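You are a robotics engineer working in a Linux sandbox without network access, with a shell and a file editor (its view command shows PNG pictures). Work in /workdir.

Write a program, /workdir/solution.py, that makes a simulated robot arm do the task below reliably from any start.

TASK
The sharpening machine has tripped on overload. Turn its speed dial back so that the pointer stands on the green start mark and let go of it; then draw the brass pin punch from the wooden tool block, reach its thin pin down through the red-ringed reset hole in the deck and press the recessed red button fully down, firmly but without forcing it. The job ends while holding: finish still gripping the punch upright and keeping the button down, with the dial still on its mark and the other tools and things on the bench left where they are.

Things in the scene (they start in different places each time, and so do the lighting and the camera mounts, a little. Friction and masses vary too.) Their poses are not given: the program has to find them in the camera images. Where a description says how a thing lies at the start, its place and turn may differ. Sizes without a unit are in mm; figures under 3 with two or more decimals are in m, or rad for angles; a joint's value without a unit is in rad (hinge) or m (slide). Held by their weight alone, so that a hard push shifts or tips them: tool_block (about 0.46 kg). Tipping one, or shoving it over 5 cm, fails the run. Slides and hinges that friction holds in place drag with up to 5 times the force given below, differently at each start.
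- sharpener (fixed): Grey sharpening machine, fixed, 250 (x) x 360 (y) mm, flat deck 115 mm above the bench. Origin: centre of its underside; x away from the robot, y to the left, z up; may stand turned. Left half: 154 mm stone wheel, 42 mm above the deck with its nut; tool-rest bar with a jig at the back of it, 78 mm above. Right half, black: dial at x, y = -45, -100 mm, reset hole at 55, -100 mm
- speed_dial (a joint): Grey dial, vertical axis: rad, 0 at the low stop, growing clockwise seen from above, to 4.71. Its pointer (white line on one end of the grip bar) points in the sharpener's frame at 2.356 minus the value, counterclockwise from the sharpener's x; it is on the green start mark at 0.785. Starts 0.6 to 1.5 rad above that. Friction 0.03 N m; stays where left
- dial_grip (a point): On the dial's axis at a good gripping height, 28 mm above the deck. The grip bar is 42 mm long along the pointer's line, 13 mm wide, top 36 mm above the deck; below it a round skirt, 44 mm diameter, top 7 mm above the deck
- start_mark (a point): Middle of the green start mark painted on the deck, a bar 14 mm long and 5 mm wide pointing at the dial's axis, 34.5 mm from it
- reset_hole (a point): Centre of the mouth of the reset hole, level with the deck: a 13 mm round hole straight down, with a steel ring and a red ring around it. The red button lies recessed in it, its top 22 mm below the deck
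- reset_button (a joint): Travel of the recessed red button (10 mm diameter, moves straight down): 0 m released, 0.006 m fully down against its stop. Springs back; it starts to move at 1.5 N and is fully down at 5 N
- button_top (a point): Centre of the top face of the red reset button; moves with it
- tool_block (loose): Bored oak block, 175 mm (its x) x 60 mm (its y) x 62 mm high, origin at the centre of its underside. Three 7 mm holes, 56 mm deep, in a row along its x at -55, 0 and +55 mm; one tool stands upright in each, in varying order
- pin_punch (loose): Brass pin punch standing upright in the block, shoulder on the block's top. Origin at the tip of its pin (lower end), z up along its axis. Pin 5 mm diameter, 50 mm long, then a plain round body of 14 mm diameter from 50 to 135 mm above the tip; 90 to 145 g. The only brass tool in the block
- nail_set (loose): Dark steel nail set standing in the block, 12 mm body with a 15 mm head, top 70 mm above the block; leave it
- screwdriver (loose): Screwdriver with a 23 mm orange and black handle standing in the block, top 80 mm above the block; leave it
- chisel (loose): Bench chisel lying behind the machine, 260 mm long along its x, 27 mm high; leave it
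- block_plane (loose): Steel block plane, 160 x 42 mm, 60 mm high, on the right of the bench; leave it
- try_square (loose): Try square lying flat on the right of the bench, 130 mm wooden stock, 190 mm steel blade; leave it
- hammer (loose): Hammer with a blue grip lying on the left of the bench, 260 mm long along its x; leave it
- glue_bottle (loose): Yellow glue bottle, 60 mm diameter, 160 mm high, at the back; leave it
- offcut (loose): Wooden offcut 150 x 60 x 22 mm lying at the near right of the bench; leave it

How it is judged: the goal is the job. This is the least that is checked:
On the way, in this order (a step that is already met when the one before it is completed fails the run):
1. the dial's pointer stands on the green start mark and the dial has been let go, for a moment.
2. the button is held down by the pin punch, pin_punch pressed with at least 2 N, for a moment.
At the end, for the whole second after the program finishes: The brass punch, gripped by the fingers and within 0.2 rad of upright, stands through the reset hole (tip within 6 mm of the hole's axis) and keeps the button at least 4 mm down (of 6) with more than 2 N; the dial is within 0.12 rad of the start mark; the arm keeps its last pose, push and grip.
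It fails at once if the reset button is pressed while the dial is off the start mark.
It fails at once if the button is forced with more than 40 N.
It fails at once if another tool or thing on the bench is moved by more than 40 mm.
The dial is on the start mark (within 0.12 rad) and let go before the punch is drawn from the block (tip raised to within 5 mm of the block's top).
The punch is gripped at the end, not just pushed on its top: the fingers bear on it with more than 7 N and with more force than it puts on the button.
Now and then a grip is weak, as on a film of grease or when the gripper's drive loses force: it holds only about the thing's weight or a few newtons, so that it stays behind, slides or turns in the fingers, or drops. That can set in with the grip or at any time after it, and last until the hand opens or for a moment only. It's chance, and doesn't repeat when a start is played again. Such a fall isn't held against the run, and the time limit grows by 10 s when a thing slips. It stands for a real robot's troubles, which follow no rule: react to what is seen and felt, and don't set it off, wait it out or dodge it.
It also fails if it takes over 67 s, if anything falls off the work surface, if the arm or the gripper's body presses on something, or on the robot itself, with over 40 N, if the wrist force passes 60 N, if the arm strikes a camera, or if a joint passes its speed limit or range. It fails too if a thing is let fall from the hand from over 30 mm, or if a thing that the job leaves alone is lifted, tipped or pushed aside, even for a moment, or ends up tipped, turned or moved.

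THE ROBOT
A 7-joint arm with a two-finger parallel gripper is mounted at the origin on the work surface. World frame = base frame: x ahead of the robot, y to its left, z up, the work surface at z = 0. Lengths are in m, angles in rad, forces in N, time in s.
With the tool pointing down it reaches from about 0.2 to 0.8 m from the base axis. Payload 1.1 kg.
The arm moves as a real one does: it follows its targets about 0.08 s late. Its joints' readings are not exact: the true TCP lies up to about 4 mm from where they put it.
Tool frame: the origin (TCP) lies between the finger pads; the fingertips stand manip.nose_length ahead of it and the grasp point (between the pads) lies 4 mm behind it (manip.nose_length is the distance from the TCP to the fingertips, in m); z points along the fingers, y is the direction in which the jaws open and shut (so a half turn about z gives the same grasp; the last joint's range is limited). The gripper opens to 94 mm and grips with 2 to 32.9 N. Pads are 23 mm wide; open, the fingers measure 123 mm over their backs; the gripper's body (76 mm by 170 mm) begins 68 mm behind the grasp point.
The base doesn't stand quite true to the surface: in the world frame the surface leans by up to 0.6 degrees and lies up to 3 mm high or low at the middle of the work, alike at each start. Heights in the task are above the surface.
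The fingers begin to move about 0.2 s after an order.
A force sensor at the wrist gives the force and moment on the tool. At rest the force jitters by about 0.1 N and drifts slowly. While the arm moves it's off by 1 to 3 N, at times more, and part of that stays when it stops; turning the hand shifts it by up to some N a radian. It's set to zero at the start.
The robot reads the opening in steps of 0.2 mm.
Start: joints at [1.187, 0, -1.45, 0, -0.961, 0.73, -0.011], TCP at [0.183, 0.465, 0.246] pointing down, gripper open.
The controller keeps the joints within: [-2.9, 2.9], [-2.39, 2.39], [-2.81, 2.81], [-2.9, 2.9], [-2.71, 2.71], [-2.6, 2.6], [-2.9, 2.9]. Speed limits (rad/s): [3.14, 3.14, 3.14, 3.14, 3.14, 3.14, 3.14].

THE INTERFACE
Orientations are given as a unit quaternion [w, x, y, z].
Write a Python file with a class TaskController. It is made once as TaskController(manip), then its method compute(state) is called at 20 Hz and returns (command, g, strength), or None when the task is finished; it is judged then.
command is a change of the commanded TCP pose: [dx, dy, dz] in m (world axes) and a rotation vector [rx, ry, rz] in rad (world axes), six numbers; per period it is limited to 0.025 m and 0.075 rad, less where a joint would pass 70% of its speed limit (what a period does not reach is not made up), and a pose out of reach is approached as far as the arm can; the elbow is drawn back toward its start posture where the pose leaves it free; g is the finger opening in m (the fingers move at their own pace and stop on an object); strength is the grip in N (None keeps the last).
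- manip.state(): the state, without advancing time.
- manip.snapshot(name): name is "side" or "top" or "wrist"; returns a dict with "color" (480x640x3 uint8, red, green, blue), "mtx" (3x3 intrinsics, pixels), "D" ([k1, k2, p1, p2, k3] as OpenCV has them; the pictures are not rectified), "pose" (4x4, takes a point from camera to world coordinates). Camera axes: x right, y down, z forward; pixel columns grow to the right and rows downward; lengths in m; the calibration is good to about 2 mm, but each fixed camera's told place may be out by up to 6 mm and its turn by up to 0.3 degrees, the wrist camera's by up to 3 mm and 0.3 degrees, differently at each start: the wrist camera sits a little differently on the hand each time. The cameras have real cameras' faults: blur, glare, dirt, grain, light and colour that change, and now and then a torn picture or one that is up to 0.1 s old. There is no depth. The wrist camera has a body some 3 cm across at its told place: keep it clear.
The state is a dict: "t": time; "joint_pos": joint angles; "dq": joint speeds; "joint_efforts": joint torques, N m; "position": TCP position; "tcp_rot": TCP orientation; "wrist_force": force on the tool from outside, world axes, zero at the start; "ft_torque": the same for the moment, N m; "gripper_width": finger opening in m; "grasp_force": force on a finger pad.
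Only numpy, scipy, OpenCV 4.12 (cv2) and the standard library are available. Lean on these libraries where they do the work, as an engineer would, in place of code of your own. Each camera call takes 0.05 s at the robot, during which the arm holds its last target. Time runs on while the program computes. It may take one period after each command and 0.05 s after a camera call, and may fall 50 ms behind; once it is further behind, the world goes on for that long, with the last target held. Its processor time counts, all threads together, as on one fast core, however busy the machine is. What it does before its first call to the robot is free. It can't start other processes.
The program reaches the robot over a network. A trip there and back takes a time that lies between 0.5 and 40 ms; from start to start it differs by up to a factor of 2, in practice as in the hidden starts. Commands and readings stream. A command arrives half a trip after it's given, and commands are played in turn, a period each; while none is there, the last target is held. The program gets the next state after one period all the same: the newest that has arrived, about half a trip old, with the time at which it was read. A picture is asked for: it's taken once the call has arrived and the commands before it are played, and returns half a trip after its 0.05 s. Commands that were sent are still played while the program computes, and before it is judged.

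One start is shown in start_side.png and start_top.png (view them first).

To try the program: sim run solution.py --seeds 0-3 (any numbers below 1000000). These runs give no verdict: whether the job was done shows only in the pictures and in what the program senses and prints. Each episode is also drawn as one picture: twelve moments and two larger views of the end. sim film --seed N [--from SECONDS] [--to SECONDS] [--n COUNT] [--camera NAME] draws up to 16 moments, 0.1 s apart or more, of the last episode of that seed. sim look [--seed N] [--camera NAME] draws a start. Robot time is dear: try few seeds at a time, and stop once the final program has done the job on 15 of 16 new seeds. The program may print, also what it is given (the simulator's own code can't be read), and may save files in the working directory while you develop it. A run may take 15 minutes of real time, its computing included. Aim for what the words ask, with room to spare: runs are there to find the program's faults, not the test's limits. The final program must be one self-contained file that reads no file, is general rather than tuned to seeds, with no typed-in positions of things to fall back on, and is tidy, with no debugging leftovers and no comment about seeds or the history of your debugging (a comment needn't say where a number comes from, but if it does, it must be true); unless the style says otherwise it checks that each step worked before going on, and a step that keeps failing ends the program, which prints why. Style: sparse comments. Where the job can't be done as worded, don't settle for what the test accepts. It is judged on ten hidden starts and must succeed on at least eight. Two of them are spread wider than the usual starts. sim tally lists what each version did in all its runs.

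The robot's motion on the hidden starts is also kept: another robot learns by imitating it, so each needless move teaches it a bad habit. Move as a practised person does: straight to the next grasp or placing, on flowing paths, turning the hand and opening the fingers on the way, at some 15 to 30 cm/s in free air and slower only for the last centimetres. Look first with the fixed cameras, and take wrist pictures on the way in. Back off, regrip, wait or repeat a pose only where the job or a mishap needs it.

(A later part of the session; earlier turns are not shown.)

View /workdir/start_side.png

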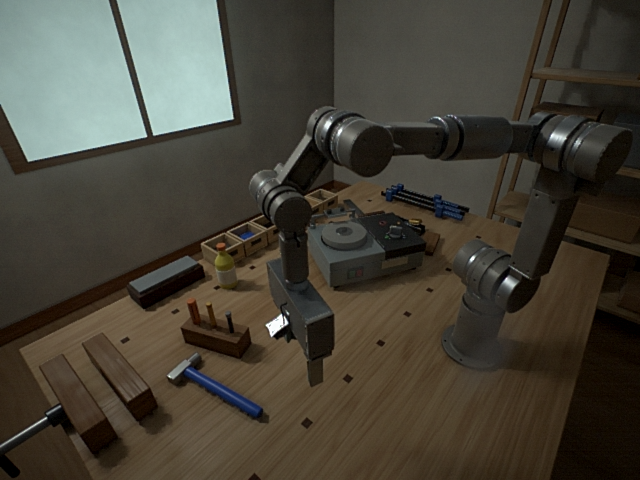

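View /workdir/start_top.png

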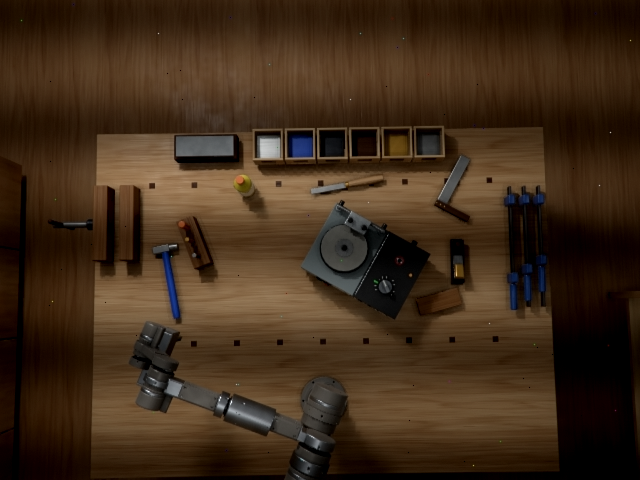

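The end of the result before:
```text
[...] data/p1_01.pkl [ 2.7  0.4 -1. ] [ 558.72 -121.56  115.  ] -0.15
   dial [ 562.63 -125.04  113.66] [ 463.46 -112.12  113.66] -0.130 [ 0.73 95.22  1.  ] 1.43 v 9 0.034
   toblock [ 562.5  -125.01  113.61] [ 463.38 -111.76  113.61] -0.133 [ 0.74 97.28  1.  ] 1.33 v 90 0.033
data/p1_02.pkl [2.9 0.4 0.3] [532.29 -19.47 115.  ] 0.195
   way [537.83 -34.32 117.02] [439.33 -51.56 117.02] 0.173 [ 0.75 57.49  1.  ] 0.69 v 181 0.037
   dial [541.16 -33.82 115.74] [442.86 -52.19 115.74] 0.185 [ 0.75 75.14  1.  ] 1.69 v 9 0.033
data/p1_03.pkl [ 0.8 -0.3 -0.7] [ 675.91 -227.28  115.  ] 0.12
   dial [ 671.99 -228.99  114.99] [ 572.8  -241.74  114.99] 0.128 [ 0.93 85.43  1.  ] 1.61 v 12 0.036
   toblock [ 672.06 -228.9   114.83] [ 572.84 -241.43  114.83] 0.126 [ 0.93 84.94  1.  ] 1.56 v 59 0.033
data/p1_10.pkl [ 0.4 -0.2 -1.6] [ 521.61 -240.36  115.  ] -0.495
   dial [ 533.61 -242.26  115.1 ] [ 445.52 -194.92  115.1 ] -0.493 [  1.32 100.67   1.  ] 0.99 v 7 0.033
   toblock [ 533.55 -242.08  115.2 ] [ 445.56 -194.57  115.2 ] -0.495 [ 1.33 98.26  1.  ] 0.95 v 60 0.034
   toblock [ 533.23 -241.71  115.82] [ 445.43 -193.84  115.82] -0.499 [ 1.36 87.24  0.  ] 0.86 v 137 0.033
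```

```bash
cd /workdir; cat > v.py <<'E'
from vis import *
import pickle,glob,time
np.set_printoptions(precision=2,suppress=True,linewidth=160)
for f,z in zip(sorted(glob.glob('data/p1_*')),(.1134,.1136,.1157,.115,.1151)):
    pics,log=pickle.load(open(f,'rb'))
    m=find_machine(View(pics[0]))[0];sh=camera_shift(pics[1])[0];print(f,sh*1000,m(HOLE)*1000,m.yaw)
    m.origin[2]=z;A=[];b=[]
    for p in pics[5:]:
        if p['name']!='wrist':continue
        v=View(p,sh);v.free[5:-5,5:-5]=1
        r=[find_paint(v,Frame(m(q),m.yaw),k) for q,k in((HOLE,'ring'),(MARK,'mark'))]
        sp=np.linalg.norm(p['st']['position']-p['st0']['position'])*1e4
        if r[0] is None and r[1] is None: continue
        print('  ',p['tag'],*[None if x is None else x[:2]*1000 for x in r],'%.2f'%p['cmd'][1],'v %.0f'%sp,'z',p['cmd'][0][2].round(3))
        for i,x in enumerate(r):
            if x is not None and sp<30:
                a=np.zeros((2,6));a[:,2*i:2*i+2]=np.eye(2);a[:,4:]=-v.R[:2,:2];A.append(a);b.append(x[:2]*1000)
    A=np.vstack(A);b=np.hstack(b);x=np.linalg.lstsq(A,b)[0];print('extra shift',x[4:],'res',A@x-b)
E
python3 v.py
```

```text
data/p1_00.pkl [0.1 0.  0.6] [ 512.65 -226.22  115.  ] -0.12
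   way None [ 414.96 -185.79] 0.47 v 205 z 0.241
   way None [ 414.24 -186.37] 0.38 v 158 z 0.24
   way None [ 413.59 -186.02] 0.33 v 73 z 0.24
   dial None [ 413.39 -185.5 ] 0.32 v 0 z 0.24
   dial None [ 413.46 -185.78] 0.32 v 0 z 0.19
   dial [ 513.06 -231.17] [ 416.89 -187.12] 1.39 v 9 z 0.24
   dial [ 510.12 -225.06] [ 413.61 -181.45] -0.98 v 4 z 0.24
   toblock [ 510.52 -224.13] [ 413.89 -181.19] -0.94 v 88 z 0.24
   toblock None [ 414.14 -181.09] -0.85 v 176 z 0.238
   toblock None [ 414.83 -180.34] -0.71 v 248 z 0.237
extra shift [-1.   -3.57] res [ 0.06 -0.16 -0.01  0.12  0.08  0.1  -0.12 -0.1  -0.08 -0.1   0.06  0.14]
data/p1_01.pkl [ 2.7  0.4 -1. ] [ 558.72 -121.56  115.  ] -0.15
   way None [465.99 -77.17] 0.52 v 213 z 0.241
   way None [465.25 -77.19] 0.42 v 154 z 0.24
   way None [464.62 -76.93] 0.36 v 69 z 0.24
   dial None [464.37 -76.46] 0.36 v 0 z 0.24
   dial None [464.4  -76.57] 0.36 v 0 z 0.19
   dial [ 562.66 -125.07] [467.93 -77.92] 1.43 v 9 z 0.24
   toblock [ 562.51 -125.02] [467.95 -77.56] 1.33 v 90 z 0.239
   toblock [ 562.09 -124.74] [467.26 -77.58] 1.07 v 190 z 0.238
   toblock [ 561.21 -124.89] None 0.73 v 251 z 0.236
   toblock None [465.99 -81.29] 0.37 v 237 z 0.233
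extra shift [-1.1  -3.68] res [ 0.01 -0.05 -0.01  0.05 -0.   -0.    0.   -0.  ]
data/p1_02.pkl [2.9 0.4 0.3] [532.29 -19.47 115.  ] 0.195
   way None [434.06 -16.51] 0.78 v 232 z 0.242
   way [538.51 -34.76] [433.55 -17.97] 0.69 v 181 z 0.241
   way None [433.14 -18.52] 0.63 v 101 z 0.24
   dial None [432.72 -18.05] 0.62 v 3 z 0.24
   dial None [432.77 -18.06] 0.62 v 0 z 0.19
   dial [541.19 -33.84] [436.52 -18.23] 1.69 v 9 z 0.24
   dial None [431.38 -13.5 ] -0.68 v 8 z 0.24
   toblock None [431.56 -13.22] -0.62 v 119 z 0.239
   toblock None [432.3  -12.99] -0.48 v 204 z 0.238
   toblock None [432.97 -13.29] -0.30 v 252 z 0.235
extra shift [-1.25 -3.71] res [ 0.    0.07 -0.05  0.08 -0.   -0.    0.07 -0.07 -0.03 -0.08]
data/p1_03.pkl [ 0.8 -0.3 -0.7] [ 675.91 -227.28  115.  ] 0.12
   way None [ 565.45 -208.02] 0.65 v 177 z 0.241
   way None [ 564.97 -208.39] 0.59 v 121 z 0.24
   way None [ 564.62 -208.39] 0.55 v 63 z 0.24
   dial None [ 564.3  -208.06] 0.54 v 0 z 0.24
   dial None [ 564.22 -207.87] 0.54 v 0 z 0.19
   dial [ 671.98 -228.99] [ 568.41 -207.52] 1.61 v 12 z 0.24
   toblock [ 671.99 -228.89] [ 568.52 -207.21] 1.56 v 59 z 0.24
   toblock [ 671.68 -229.2 ] [ 568.17 -207.38] 1.44 v 132 z 0.239
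   toblock [ 671.2  -230.73] None 1.04 v 195 z 0.236
extra shift [-2.33 -3.47] res [-0.04  0.09  0.04 -0.09 -0.   -0.   -0.    0.  ]
data/p1_10.pkl [ 0.4 -0.2 -1.6] [ 521.61 -240.36  115.  ] -0.495
   way None [ 459.35 -164.53] 0.08 v 149 z 0.241
   way None [ 458.63 -163.29] -0.04 v 99 z 0.24
   way None [ 458.12 -162.45] -0.08 v 15 z 0.24
   dial None [ 458.01 -162.24] -0.08 v 0 z 0.24
   dial None [ 458.   -162.09] -0.08 v 0 z 0.19
   dial [ 533.61 -242.26] [ 461.85 -164.53] 0.99 v 7 z 0.24
   toblock [ 533.6  -242.11] [ 461.96 -164.22] 0.95 v 60 z 0.24
   toblock [ 533.45 -242.01] [ 461.97 -163.65] 0.86 v 137 z 0.239
   toblock [ 533.16 -242.41] None 0.72 v 172 z 0.238
   toblock None [ 460.98 -164.88] 0.38 v 224 z 0.235
extra shift [-2.38 -3.75] res [-0.07  0.18  0.03 -0.02  0.04 -0.17 -0.    0.    0.   -0.  ]
```

```bash
cd /workdir; python3 - <<'E'
from vis import *
import vis,re
K=np.array([[432.4,0,320.5],[0,432.2,239.9],[0,0,1]])
def rb(p):
    q=(unproject(K,p)+[-.0016,-.0036,0])@K.T
    return [(int(round(a/c)),int(round(b/c)),round(float(c),3)) for a,b,c in q]
print(rb(FINGER),rb(BRACKET),[rb(h) for h in HAND_MASK],sep='\n')
s=open('vis.py').read()
a=s.index('FINGER = ');b=s.index('def camera_shift')
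s=s[:a]+'FINGER = %s\nBRACKET = %s\nHAND_MASK = %s\n\n\n'%(rb(FINGER),rb(BRACKET),[rb([(295,227,.045),(528,227,.045),(560,540,.045),(295,540,.045)]),rb([(250,281,.16),(470,281,.16),(680,430,.1),(680,520,.1),(30,520,.1),(30,410,.1),(190,410,.1)])])+s[b:]
s=s.replace("""    for sigma, half, step in ((2.5, 0.004, 0.0005), (1.2, 0.0006, 0.0001)):
        shifts = best + grid(*[span(half, step)] * 3)""","""    for sigma, half, step in ((2.5, 0.006, 0.0005), (1.2, 0.0008, 0.00015)):
        shifts = best + grid(span(half, step), span(half, step), span(half, 2 * step))""")
s+='''

def colours(view):
    """Redness and yellowness, as log ratios that do not depend on brightness."""
    r, g, b = cv2.split(np.log(np.float32(view.image) + 12))
    return r - g, g - b


def find_block(views):
    """The tool block's frame on the bench from the fixed cameras: a reddish box with an orange handle above it."""
    chart = Chart(Frame([0.5, 0.05, 0.0], 0.0), (0.35, 0.6), 0.005)
    box, handle = [], []
    for view in views:
        red = blur(colours(view)[0], 0.8)
        bench = view.plan(red, chart)
        level = cv2.resize(cv2.medianBlur(cv2.resize(bench, None, fx=1 / 9, fy=1 / 9, interpolation=cv2.INTER_NEAREST), 5), bench.shape[::-1])
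        box += [np.clip(view.plan(red, chart, z) - level, -0.02, 0.15) for z in (0.01, 0.035, 0.06)]
        handle += [np.clip(view.plan(red, chart, z) - level, -0.02, 0.4) for z in (0.09, 0.11, 0.135)]
    box, handle = np.mean(box, 0), cv2.dilate(np.mean(handle, 0), np.ones((2, 2)))
    cells = np.c_[grid(*[span(0.12, chart.res)] * 2), np.zeros(49 ** 2)]
    yaws = span(1.5, 0.1)
    scores = []
    for yaw in yaws:
        outside = (np.abs(cells @ turn(yaw)) - BLOCK / 2)[:, :2].max(1).reshape(49, 49)
        inner, rim = np.clip(0.5 - outside / chart.res, 0, 1), np.exp(-((outside - 0.015) / 0.008) ** 2)
        shape = cv2.filter2D(box, -1, np.float32(inner / inner.sum() - rim / rim.sum()))
        steps = [np.round(slot * ahead(yaw)[:2] / chart.res).astype(int) for slot in SLOTS]
        tool = np.max([np.roll(handle, -step, (0, 1)) for step in steps], 0)
        scores.append(np.maximum(shape, 0) * np.sqrt(np.maximum(tool, 0)))
    k, *index = peak(np.array(scores))
    S=np.max(scores,0);b=S.max();cv2.circle(S,(int(index[1]),int(index[0])),16,0,-1)
    return Frame(chart.point(index), yaws[k]), b, S.max()
'''
open('vis.py','w').write(s)
E
cat > v.py <<'E'
from vis import *
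import pickle,glob,time
np.set_printoptions(precision=2,suppress=True,linewidth=160)
for f in sorted(glob.glob('data/start*')):
    d=pickle.load(open(f,'rb'));t=time.time();print(f,camera_shift(d['wrist'])[0]*1000,round(time.time()-t,3))
    for n in (['top'],['side'],['top','side']):
        t=time.time();m,a,b=find_block([View(d[k]) for k in n])
        print('   ',n,m.origin*1000,round(m.yaw,3),'%.4f %.4f'%(a,b),round(time.time()-t,3))
for f in sorted(glob.glob('data/p1_*')):
    pics,log=pickle.load(open(f,'rb'));s=[p for p in pics if p['name']=='side'][1];print(f)
    for n in ([pics[0]],[s],[pics[0],s]):
        m,a,b=find_block([View(k) for k in n])
        print('   ',m.origin*1000,round(m.yaw,3),'%.4f %.4f'%(a,b))
E
python3 v.py
```

```text
[(114, 346, 0.11), (184, 277, 0.16), (219, 279, 0.16), (209, 309, 0.16), (222, 325, 0.162), (184, 412, 0.11), (154, 412, 0.11)]
[(287, 405, 0.045), (287, 199, 0.045), (505, 199, 0.045), (511, 260, 0.045)]
[[(265, 180, 0.045), (515, 180, 0.045), (545, 465, 0.045), (265, 465, 0.045)], [(241, 268, 0.16), (466, 268, 0.16), (653, 414, 0.1), (653, 484, 0.1), (23, 484, 0.1), (23, 389, 0.1), (183, 389, 0.1)]]
data/start00.pkl [-1.5  -3.65  0.4 ] 0.109
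    ['top'] [530. 650.   0.] 1.5 0.0601 0.0524 0.117
    ['side'] [575. 285.   0.] -0.1 0.0362 0.0356 0.116
    ['top', 'side'] [625. 270.   0.] -0.2 0.0400 0.0257 0.124
data/start01.pkl [-0.5 -1.  -1.6] 0.08
    ['top'] [720. 650.   0.] 1.5 0.0652 0.0512 0.114
    ['side'] [565. 265.   0.] -0.5 0.0597 0.0549 0.118
    ['top', 'side'] [545. 270.   0.] -0.3 0.0453 0.0340 0.124
data/start02.pkl [ 1.35 -3.15  0.3 ] 0.078
    ['top'] [565. 395.   0.] 0.2 0.0709 0.0574 0.115
    ['side'] [545. 395.   0.] 0.4 0.0421 0.0325 0.112
    ['top', 'side'] [560. 395.   0.] 0.2 0.0553 0.0360 0.12
data/start03.pkl [-0.85 -3.85 -0.7 ] 0.084
    ['top'] [ 355. -400.    0.] -1.5 0.0572 0.0517 0.116
    ['side'] [655. 335.   0.] -0.6 0.0413 0.0311 0.117
    ['top', 'side'] [575. 350.   0.] 0.0 0.0334 0.0321 0.127
data/start04.pkl [-0.65 -2.15  1.4 ] 0.082
    ['top'] [755. 165.   0.] 1.5 0.0680 0.0662 0.114
    ['side'] [405. 355.   0.] -0.6 0.0530 0.0280 0.111
    ['top', 'side'] [435. 340.   0.] -0.5 0.0447 0.0299 0.12
data/start05.pkl [-1.35 -2.7   1.6 ] 0.089
    ['top'] [520. 195.   0.] -0.3 0.0493 0.0452 0.175
    ['side'] [575. 250.   0.] -0.5 0.0555 0.0371 0.172
    ['top', 'side'] [580. 245.   0.] -0.5 0.0290 0.0212 0.214
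data/start06.pkl [ 0.5  -2.35  0.7 ] 0.121
    ['top'] [850. 340.   0.] 1.5 0.0662 0.0545 0.161
    ['side'] [540. 380.   0.] -0.5 0.0485 0.0344 0.11
    ['top', 'side'] [470. 395.   0.] -0.2 0.0308 0.0299 0.123
data/start07.pkl [-1.05 -0.15 -0.4 ] 0.079
    ['top'] [ 295. -435.    0.] 1.5 0.0455 0.0439 0.112
    ['side'] [605. 235.   0.] -0.5 0.0620 0.0433 0.11
    ['top', 'side'] [575. 245.   0.] -0.4 0.0464 0.0306 0.118
data/start08.pkl [ 0.5  -2.85  0.7 ] 0.077
    ['top'] [ 350. -440.    0.] -1.4 0.0749 0.0541 0.123
    ['side'] [535. 360.   0.] -0.5 0.0337 0.0298 0.11
    ['top', 'side'] [ 345. -435.    0.] -1.3 0.0374 0.0358 0.122
data/start09.pkl [ 1.15 -3.3  -1.  ] 0.08
    ['top'] [425. 360.   0.] 1.5 0.0601 0.0599 0.109
    ['side'] [ 290. -315.    0.] -1.3 0.0276 0.0252 0.122
    ['top', 'side'] [490. 415.   0.] 0.0 0.0298 0.0271 0.133
data/start10.pkl [-1.15 -3.85 -1.6 ] 0.087
    ['top'] [ 290. -490.    0.] 1.2 0.0526 0.0367 0.116
    ['side'] [650. 355.   0.] -0.3 0.0417 0.0340 0.13
    ['top', 'side'] [ 300. -450.    0.] 1.3 0.0216 0.0194 0.123
data/start11.pkl [-1.5 -2.5  0.7] 0.083
    ['top'] [535. 270.   0.] -0.2 0.0553 0.0507 0.116
    ['side'] [630. 305.   0.] -0.6 0.0318 0.0261 0.113
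    ['top', 'side'] [530. 270.   0.] -0.5 0.0233 0.0222 0.128
data/p1_00.pkl
    [530. 650.   0.] 1.5 0.0601 0.0524
    [590. 280.   0.] -0.2 0.0400 0.0368
    [625. 270.   0.] -0.2 0.0428 0.0261
data/p1_01.pkl
    [425. 360.   0.] 1.5 0.0601 0.0599
    [ 740. -205.    0.] -0.8 0.0272 0.0253
    [490. 415.   0.] 0.0 0.0296 0.0271
data/p1_02.pkl
    [565. 395.   0.] 0.2 0.0709 0.0574
    [550. 395.   0.] 0.4 0.0431 0.0325
    [560. 395.   0.] 0.2 0.0558 0.0363
data/p1_03.pkl
    [ 355. -400.    0.] -1.5 0.0572 0.0517
    [655. 335.   0.] -0.6 0.0419 0.0309
    [575. 345.   0.] 0.1 0.0335 0.0311
data/p1_10.pkl
    [ 290. -490.    0.] 1.2 0.0526 0.0367
    [690. 340.   0.] -0.4 0.0405 0.0380
    [ 300. -450.    0.] 1.3 0.0218 0.0196
```

```bash
cd /workdir; cat > v.py <<'E'
from vis import *
import pickle,glob,time
o=[]
B={'00':(.63,.268),'01':(.492,.374),'02':(.564,.394),'03':(.574,.348),'10':(.59,.356)}
def cell(p,b):
    v=View(dict(p));v.image=cv2.undistort(p['color'],v.K,p['D']);c=v.project(np.array([[*b,.07]]))[0].astype(int);r,y=colours(v);sl=np.s_[c[1]-45:c[1]+45,c[0]-40:c[0]+40]
    g=lambda m,k:np.dstack([np.clip((m[sl]-np.median(m[sl]))*k+128,0,255).astype(np.uint8)]*3)
    return cv2.resize(np.hstack([v.image[sl],g(r,250),g(y,200)]),None,fx=3,fy=3,interpolation=cv2.INTER_CUBIC)
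for f in sorted(glob.glob('data/p1_*')):
    pics,log=pickle.load(open(f,'rb'));s=[p for p in pics if p['name']=='side'][1]
    o.append(np.hstack([cell(p,B[f[-6:-4]]) for p in (pics[0],s)]))
d=pickle.load(open('data/start11.pkl','rb'));o.append(np.hstack([cell(d[p],(.55,.314)) for p in ('top','side')]))
cv2.imwrite('a.png',np.vstack(o)[...,::-1])
E
python3 v.py
```

View /workdir/a.png

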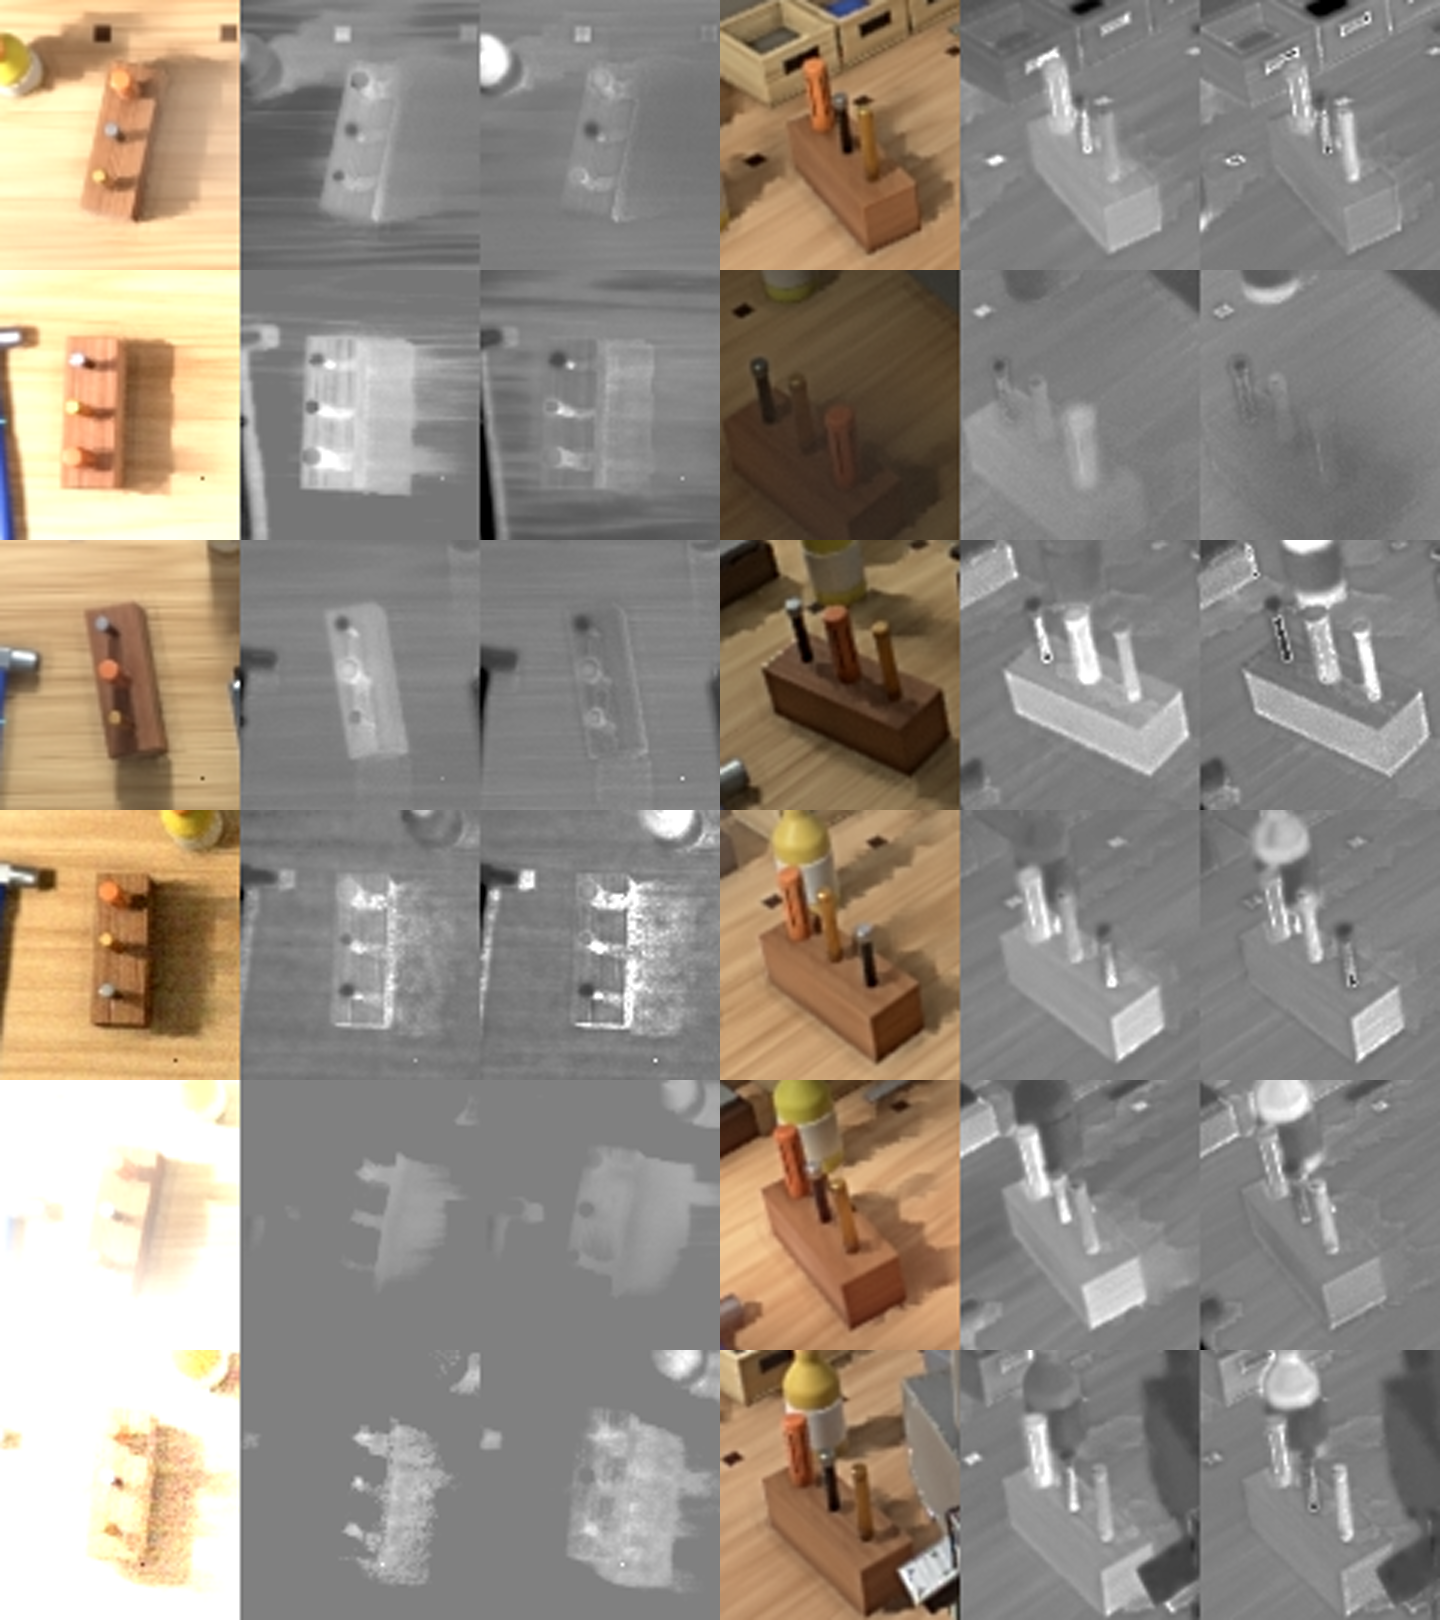

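```bash
cd /workdir; python3 - <<'E'
s=open('vis.py').read()
s=s[:s.index('def find_block')]
s+='''def block_candidates(views, count=10):
    """Places where the fixed cameras see something of the block's size that is redder than the bench."""
    chart = Chart(Frame([0.52, 0.05, 0.0], 0.0), (0.3, 0.55), 0.01)
    box = []
    for view in views:
        red = blur(colours(view)[0], 1.2)
        bench = np.median(view.plan(red, chart))
        box += [np.clip(view.plan(red, chart, z) - bench, 0, 0.2) for z in (0.01, 0.035, 0.06)]
    box = np.mean(box, 0)
    score = blur(box, 2.5) - blur(box, 7)
    spots = np.argwhere(score == cv2.dilate(score, np.ones((7, 7))))
    return [chart.point(spot) for spot in spots[np.argsort(-score[tuple(spots.T)])[:count]]]


def block_outline(block, eye, per_side=6):
    """The block's edges that can be seen from eye."""
    near = np.where((eye - block.origin) @ turn(block.yaw) > 0, 1, -1)
    a, b, c, d = (block(np.array([sx, sy, 0]) * near * BLOCK / 2) for sx, sy in ((1, -1), (1, 1), (-1, 1), (-1, -1)))
    h = up(BLOCK[2])
    return joined([polyline([a + h, b + h, c + h, d + h, a + h], per_side), polyline([a, b, c], per_side)])


def tools_outline(block, eye):
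    """The upright flanks of the three tools as seen from eye."""
    across = np.cross(eye - block.origin, up(1))
    across *= 0.008 / np.linalg.norm(across)
    feet = [block([slot, 0, 0]) + side * across for slot in SLOTS for side in (-1, 1)]
    return joined([polyline([foot + up(0.07), foot + up(0.135)], 4) for foot in feet])


def level_shifts(half, step):
    return grid(span(half, step), span(half, step), [0.0])


def find_block(side, top):
    """The tool block's frame on the bench: the candidate whose outline fits both fixed cameras best."""
    side_edges, top_edges = side.edges(1.0), top.edges(1.0)
    found = []
    shifts = level_shifts(0.04, 0.004)
    for place in block_candidates([side, top]):
        fits = []
        for yaw in span(1.5, 0.125):
            block = Frame(place, yaw)
            score = side.outline_match(side_edges, joined([block_outline(block, side.eye, 4), tools_outline(block, side.eye)]), shifts)
            fits.append((score.max(), Frame(place + shifts[np.argmax(score)], yaw)))
        for score, block in sorted(fits, key=lambda fit: -fit[0])[:3]:
            above = top.outline_match(top_edges, block_outline(block, top.eye), level_shifts(0.018, 0.003))
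            found.append((score + 0.7 * above.max(), block, score, above.max()))
    return sorted(found, key=lambda fit: -fit[0])
'''
s=s.replace("self.image = cv2.undistort(cv2.medianBlur(shot[\"color\"], 3), self.K, shot[\"D\"])","self.image = cv2.undistort(cv2.medianBlur(shot[\"color\"], 3), self.K, shot[\"D\"])")
open('vis.py','w').write(s)
E
cat > v.py <<'E'
from vis import *
import pickle,glob,time
np.set_printoptions(precision=0,suppress=True,linewidth=160)
def go(s,t_):
    t=time.time();S,T=View(s),View(t_);F=find_block(S,T);b=F[0];n=next(f for f in F if np.linalg.norm(f[1].origin-b[1].origin)>.06)
    rank=np.argmin([np.linalg.norm(c-b[1].origin) for c in block_candidates([S,T])])
    print(b[1].origin*1000,b[1].yaw,'%.2f (%.2f %.2f) next %.2f'%(b[0],b[2],b[3],n[0]),n[1].origin*1000,'rank',rank,(block_candidates([S,T])[rank]-b[1].origin)*1000,round(time.time()-t,3))
for f in sorted(glob.glob('data/start*')):
    d=pickle.load(open(f,'rb'));print(f,end=' ');go(d['side'],d['top'])
for f in sorted(glob.glob('data/p1_*')):
    pics,log=pickle.load(open(f,'rb'));s=[p for p in pics if p['name']=='side'][1];print(f,end=' ');go(s,pics[0])
E
python3 v.py
```

```text
data/start00.pkl [612. 274.   0.] -0.25 0.98 (0.56 0.60) next 0.63 [576. 640.   0.] rank 0 [-32.  -4.   0.] 0.57
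data/start01.pkl [550. 270.   0.] -0.25 0.76 (0.34 0.60) next 0.73 [386. 600.   0.] rank 0 [ 40. -20.   0.] 0.534
data/start02.pkl [562. 386.   0.] 0.125 1.09 (0.68 0.59) next 0.50 [ 592. -504.    0.] rank 0 [-32.   4.   0.] 0.354
data/start03.pkl [560. 356.   0.] -0.125 0.76 (0.31 0.65) next 0.70 [ 346. -406.    0.] rank 2 [-40. -16.   0.] 0.349
data/start04.pkl [450. 334.   0.] -0.5 0.85 (0.43 0.60) next 0.66 [ 412. -136.    0.] rank 0 [-40.  16.   0.] 0.353
data/start05.pkl [582. 640.   0.] 0.0 0.70 (0.35 0.49) next 0.55 [544. 260.   0.] rank 8 [ 28. -40.   0.] 0.353
data/start06.pkl [450. 404.   0.] -0.125 0.94 (0.43 0.73) next 0.56 [ 340. -420.    0.] rank 1 [-40. -24.   0.] 0.439
data/start07.pkl [570. 242.   0.] -0.25 0.84 (0.43 0.59) next 0.39 [406. -42.   0.] rank 0 [ 40. -12.   0.] 0.344
data/start08.pkl [480. 378.   0.] 0.0 0.96 (0.44 0.74) next 0.69 [522. 636.   0.] rank 2 [-40.  -8.   0.] 0.346
data/start09.pkl [484. 422.   0.] 0.0 0.96 (0.46 0.72) next 0.54 [ 602. -448.    0.] rank 0 [ 16. -32.   0.] 0.363
data/start10.pkl [600. 368.   0.] -0.25 0.74 (0.59 0.22) next 0.40 [ 636. -476.    0.] rank 1 [ 40. -28.   0.] 0.352
data/start11.pkl [542. 316.   0.] -0.25 0.64 (0.38 0.38) next 0.38 [ 610. -428.    0.] rank 0 [ 28. -36.   0.] 0.346
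data/p1_00.pkl [612. 274.   0.] -0.25 0.98 (0.56 0.60) next 0.63 [576. 640.   0.] rank 0 [-32.  -4.   0.] 0.351
data/p1_01.pkl [484. 422.   0.] 0.0 0.96 (0.46 0.72) next 0.55 [580. 640.   0.] rank 0 [ 16. -32.   0.] 0.336
data/p1_02.pkl [562. 386.   0.] 0.125 1.09 (0.68 0.59) next 0.49 [ 600. -478.    0.] rank 0 [-32.   4.   0.] 0.378
data/p1_03.pkl [560. 348.   0.] 0.0 0.79 (0.30 0.70) next 0.70 [ 346. -406.    0.] rank 2 [-40.  -8.   0.] 0.38
data/p1_10.pkl [600. 368.   0.] -0.25 0.74 (0.58 0.22) next 0.47 [ 522. -440.    0.] rank 1 [ 40. -28.   0.] 0.341
```

```bash
cd /workdir; python3 - <<'E'
s=open('vis.py').read()
a=s.index('def block_candidates');b=s.index('def block_outline')
s=s[:a]+s[b:]
s=s.replace("""        found = self.sample(edges, np.float32(points) + np.float32(shifts)[:, None])
        return found.reshape(len(shifts), -1) @ np.c_[np.cos(angle), np.sin(angle)].ravel() / len(points)""","""        lens = self.K @ self.R.T
        u, v, w = map(np.add.outer, np.float32(lens @ (points - self.eye).T), np.float32(lens @ shifts.T))
        found = cv2.remap(edges, u / w, v / w, cv2.INTER_LINEAR)
        return (np.float32(np.cos(angle)) @ found[..., 0] + np.float32(np.sin(angle)) @ found[..., 1]) / len(points)""")
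s=s[:s.index('def find_block')]
s+='''def find_block(side, top):
    """The tool block's frame on the bench: the place where its outline fits both fixed cameras best."""
    side_edges, top_edges = side.edges(1.0), top.edges(1.0)
    shifts = level_shifts(0.09, 0.005)
    fits = []
    for tile in level_shifts(0.18, 0.18) + [0.54, 0.31, 0.0]:
        for yaw in span(1.5, 0.125):
            block = Frame(tile, yaw)
            outline = joined([block_outline(block, side.eye, 4), tools_outline(block, side.eye)])
            score = side.outline_match(side_edges, outline, shifts)
            fits.append((score.max(), Frame(tile + shifts[np.argmax(score)], yaw)))
    redness = [blur(colours(view)[0], 1.0) for view in (side, top)]
    found = []
    for score, block in sorted(fits, key=lambda fit: -fit[0])[:40]:
        above = top.outline_match(top_edges, block_outline(block, top.eye), level_shifts(0.018, 0.003)).max()
        inside, around = (block(grid(SLOTS, ys, [0.04])) for ys in ([0.0], [-0.09, 0.09]))
        red = [np.median(view.sample(m, inside)) - np.median(view.sample(m, around)) for view, m in zip((side, top), redness)]
        found.append((score + 0.7 * above + np.clip(red, -0.15, 0.15).sum(), block, score, above, red))
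    return sorted(found, key=lambda fit: -fit[0])
'''
open('vis.py','w').write(s)
E
cat > v.py <<'E'
from vis import *
import pickle,glob,time
np.set_printoptions(precision=2,suppress=True,linewidth=160)
def go(s,t_):
    t=time.time();S,T=View(s),View(t_);F=find_block(S,T);b=F[0];n=next((f for f in F if np.linalg.norm(f[1].origin-b[1].origin)>.04),F[-1])
    print(b[1].origin*1000,b[1].yaw,'%.2f (%.2f %.2f) next %.2f'%(b[0],b[2],b[3],n[0]),np.array(b[4]),n[1].origin*1000,round(time.time()-t,3))
for f in sorted(glob.glob('data/start*')):
    d=pickle.load(open(f,'rb'));print(f,end=' ');go(d['side'],d['top'])
for f in sorted(glob.glob('data/p1_*')):
    pics,log=pickle.load(open(f,'rb'));s=[p for p in pics if p['name']=='side'][1];print(f,end=' ');go(s,pics[0])
E
OMP_NUM_THREADS=1 python3 v.py
```

```text
data/start00.pkl [610. 275.   0.] -0.25 1.27 (0.55 0.60) next 0.72 [0.16 0.24] [560. 280.   0.] 0.478
data/start01.pkl [540. 265.   0.] -0.125 1.13 (0.35 0.68) next 0.67 [0.26 0.47] [610. 230.   0.] 0.296
data/start02.pkl [565. 385.   0.] 0.125 1.38 (0.68 0.59) next 0.69 [0.14 0.16] [610. 380.   0.] 0.279
data/start03.pkl [570. 360.   0.] 0.0 1.23 (0.49 0.70) next 0.71 [0.1  0.16] [600.  85.   0.] 0.277
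data/start04.pkl [450. 335.   0.] -0.5 1.16 (0.44 0.60) next 0.67 [0.23 0.42] [630.  60.   0.] 0.281
data/start05.pkl [540. 235.   0.] -0.125 0.94 (0.35 0.69) next 0.68 [-0.04  0.4 ] [580. 240.   0.] 0.288
data/start06.pkl [460. 400.   0.] -0.125 1.38 (0.58 0.72) next 0.62 [0.14 0.35] [480. 465.   0.] 0.285
data/start07.pkl [565. 245.   0.] -0.25 1.15 (0.44 0.60) next 0.67 [0.3  0.15] [615. 100.   0.] 0.291
data/start08.pkl [485. 380.   0.] 0.0 1.36 (0.59 0.76) next 0.85 [0.1  0.24] [430. 380.   0.] 0.287
data/start09.pkl [485. 420.   0.] 0.0 1.12 (0.42 0.70) next 0.67 [0.06 0.27] [525.  65.   0.] 0.281
data/start10.pkl [605. 365.   0.] -0.25 0.84 (0.57 0.22) next 0.59 [0.11 0.01] [685. 350.   0.] 0.29
data/start11.pkl [545. 330.   0.] -0.125 0.77 (0.49 0.31) next 0.63 [ 0.1  -0.03] [420. 575.   0.] 0.291
data/p1_00.pkl [610. 275.   0.] -0.25 1.27 (0.56 0.60) next 0.62 [0.14 0.24] [390. 580.   0.] 0.292
data/p1_01.pkl [485. 420.   0.] 0.0 1.12 (0.42 0.70) next 0.70 [0.06 0.27] [435. 420.   0.] 0.299
data/p1_02.pkl [565. 385.   0.] 0.125 1.39 (0.68 0.59) next 0.83 [0.14 0.16] [505. 380.   0.] 0.281
data/p1_03.pkl [570. 360.   0.] 0.0 1.24 (0.50 0.70) next 0.66 [0.1  0.16] [630. 360.   0.] 0.272
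data/p1_10.pkl [605. 365.   0.] -0.25 0.86 (0.58 0.22) next 0.65 [0.12 0.01] [685. 345.   0.] 0.267
```

```bash
cd /workdir; cat >> vis.py <<'E'


def top_outline(block, slot, tool):
    radius, height = TOPS[tool]
    return circle(block([slot, 0, height]), radius)


def face_outline(block):
    corners = np.array([(1, 1, 2), (-1, 1, 2), (-1, -1, 2), (1, -1, 2), (1, 1, 2)]) * BLOCK / 2
    return polyline(block(corners), 12)


def top_colour(view, block, slot, tool):
    radius, height = TOPS[tool]
    r, g, b = np.log(np.median(view.sample(view.image, circle(block([slot, 0, height]), radius / 2)[0]), 0) + 12)
    return r - g, g - b


def fit_block(view, edges, guess):
    """The block's frame from a wrist picture, and the order of the tools in it."""
    shifts = level_shifts(0.024, 0.0015)
    fits = []
    for yaw in guess.yaw + span(0.24, 0.04):
        block = Frame(guess.origin, yaw)
        face = view.outline_match(edges, face_outline(block), shifts)
        tops = {(slot, tool): view.outline_match(edges, top_outline(block, slot, tool), shifts) for slot in SLOTS for tool in TOPS}
        for order in permutations(TOPS):
            score = 2 * face + sum(tops[place] for place in zip(SLOTS, order))
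            fits.append((score.max(), Frame(guess.origin + shifts[np.argmax(score)], yaw), order))
    return sorted(fits, key=lambda fit: -fit[0])
E
cat > v.py <<'E'
from vis import *
import pickle,glob,time
np.set_printoptions(precision=2,suppress=True,linewidth=160)
o=[]
for f in sorted(glob.glob('data/p1_*')):
    if '01' in f: continue
    pics,log=pickle.load(open(f,'rb'));s=[p for p in pics if p['name']=='side'][1];print(f)
    b=find_block(View(s),View(pics[0]))[0][1];sh=camera_shift(pics[1])[0];row=[]
    for p in pics[-4:]:
        t=time.time();v=View(p,sh);e=v.edges(1.5);F=fit_block(v,e,b);sc,B,order=F[0];t=time.time()-t
        n=next(x for x in F if x[2]!=order)
        print('  %.2f'%sc,B.origin*1000,'%.2f'%B.yaw,order,'next %.2f'%n[0],n[2],np.array([top_colour(v,B,*x) for x in zip(SLOTS,order)]).ravel(),'%.3f'%t)
        im=v.image.copy();im[v.free==0]//=2
        for q in v.project(joined([face_outline(B)]+[top_outline(B,*x) for x in zip(SLOTS,order)])[0]): cv2.circle(im,tuple(int(round(x)) for x in q),1,(0,255,0),-1)
        row.append(im[:420,60:460])
    o.append(np.hstack(row))
cv2.imwrite('a.png',np.vstack(o)[...,::-1])
E
OMP_NUM_THREADS=1 python3 v.py
```

View /workdir/a.png

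```text
data/p1_00.pkl
  2.39 [625. 272.   0.] -0.17 ('punch', 'nail_set', 'screwdriver') next 1.91 ('punch', 'screwdriver', 'nail_set') [0.   0.06 0.   0.   0.1  0.41] 0.116
  2.48 [625. 272.   0.] -0.17 ('punch', 'nail_set', 'screwdriver') next 2.01 ('screwdriver', 'nail_set', 'punch') [0.   0.16 0.   0.   0.1  0.43] 0.090
  1.66 [625. 272.   0.] -0.17 ('punch', 'nail_set', 'screwdriver') next 1.56 ('nail_set', 'punch', 'screwdriver') [0.02 0.05 0.   0.   0.   0.  ] 0.098
  2.17 [625. 272.   0.] -0.17 ('punch', 'nail_set', 'screwdriver') next 1.76 ('screwdriver', 'nail_set', 'punch') [0.   0.38 0.   0.   0.11 0.45] 0.070
data/p1_02.pkl
  2.92 [571.  386.5   0. ] 0.17 ('punch', 'screwdriver', 'nail_set') next 2.26 ('nail_set', 'screwdriver', 'punch') [ 0.28  0.6   0.58  0.46 -0.05 -0.03] 0.059
  2.74 [571.  386.5   0. ] 0.17 ('punch', 'screwdriver', 'nail_set') next 2.17 ('nail_set', 'screwdriver', 'punch') [ 0.26  0.58  0.58  0.43 -0.06 -0.03] 0.056
  1.77 [571. 388.   0.] 0.17 ('punch', 'screwdriver', 'nail_set') next 1.49 ('nail_set', 'screwdriver', 'punch') [0.18 0.32 0.57 0.44 0.   0.  ] 0.076
  2.02 [571. 388.   0.] 0.17 ('punch', 'screwdriver', 'nail_set') next 1.92 ('screwdriver', 'punch', 'nail_set') [ 0.26  0.43  0.51  0.36 -0.06 -0.03] 0.057
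data/p1_03.pkl
  2.94 [565.5 352.5   0. ] 0.00 ('nail_set', 'punch', 'screwdriver') next 2.42 ('screwdriver', 'punch', 'nail_set') [0.05 0.05 0.18 0.58 0.47 0.42] 0.106
  2.95 [565.5 352.5   0. ] 0.00 ('nail_set', 'punch', 'screwdriver') next 2.34 ('screwdriver', 'punch', 'nail_set') [0.04 0.05 0.19 0.58 0.46 0.42] 0.099
  1.59 [565.5 354.    0. ] 0.00 ('nail_set', 'punch', 'screwdriver') next 1.41 ('screwdriver', 'punch', 'nail_set') [0.01 0.04 0.26 0.59 0.   0.  ] 0.116
  2.11 [565.5 352.5   0. ] 0.00 ('nail_set', 'punch', 'screwdriver') next 1.92 ('screwdriver', 'punch', 'nail_set') [0.05 0.07 0.26 0.6  0.5  0.46] 0.097
data/p1_10.pkl
  3.25 [600.5 369.5   0. ] -0.21 ('punch', 'nail_set', 'screwdriver') next 2.48 ('punch', 'screwdriver', 'nail_set') [ 0.23  0.59 -0.   -0.    0.52  0.38] 0.096
  3.43 [599. 368.   0.] -0.17 ('punch', 'nail_set', 'screwdriver') next 2.50 ('punch', 'screwdriver', 'nail_set') [ 0.23  0.58 -0.    0.01  0.52  0.38] 0.094
  2.07 [599. 368.   0.] -0.17 ('punch', 'nail_set', 'screwdriver') next 2.00 ('nail_set', 'punch', 'screwdriver') [0.22 0.53 0.   0.02 0.   0.  ] 0.130
  2.68 [599. 368.   0.] -0.17 ('punch', 'nail_set', 'screwdriver') next 2.08 ('screwdriver', 'nail_set', 'punch') [ 0.23  0.64 -0.    0.01  0.53  0.42] 0.106
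```

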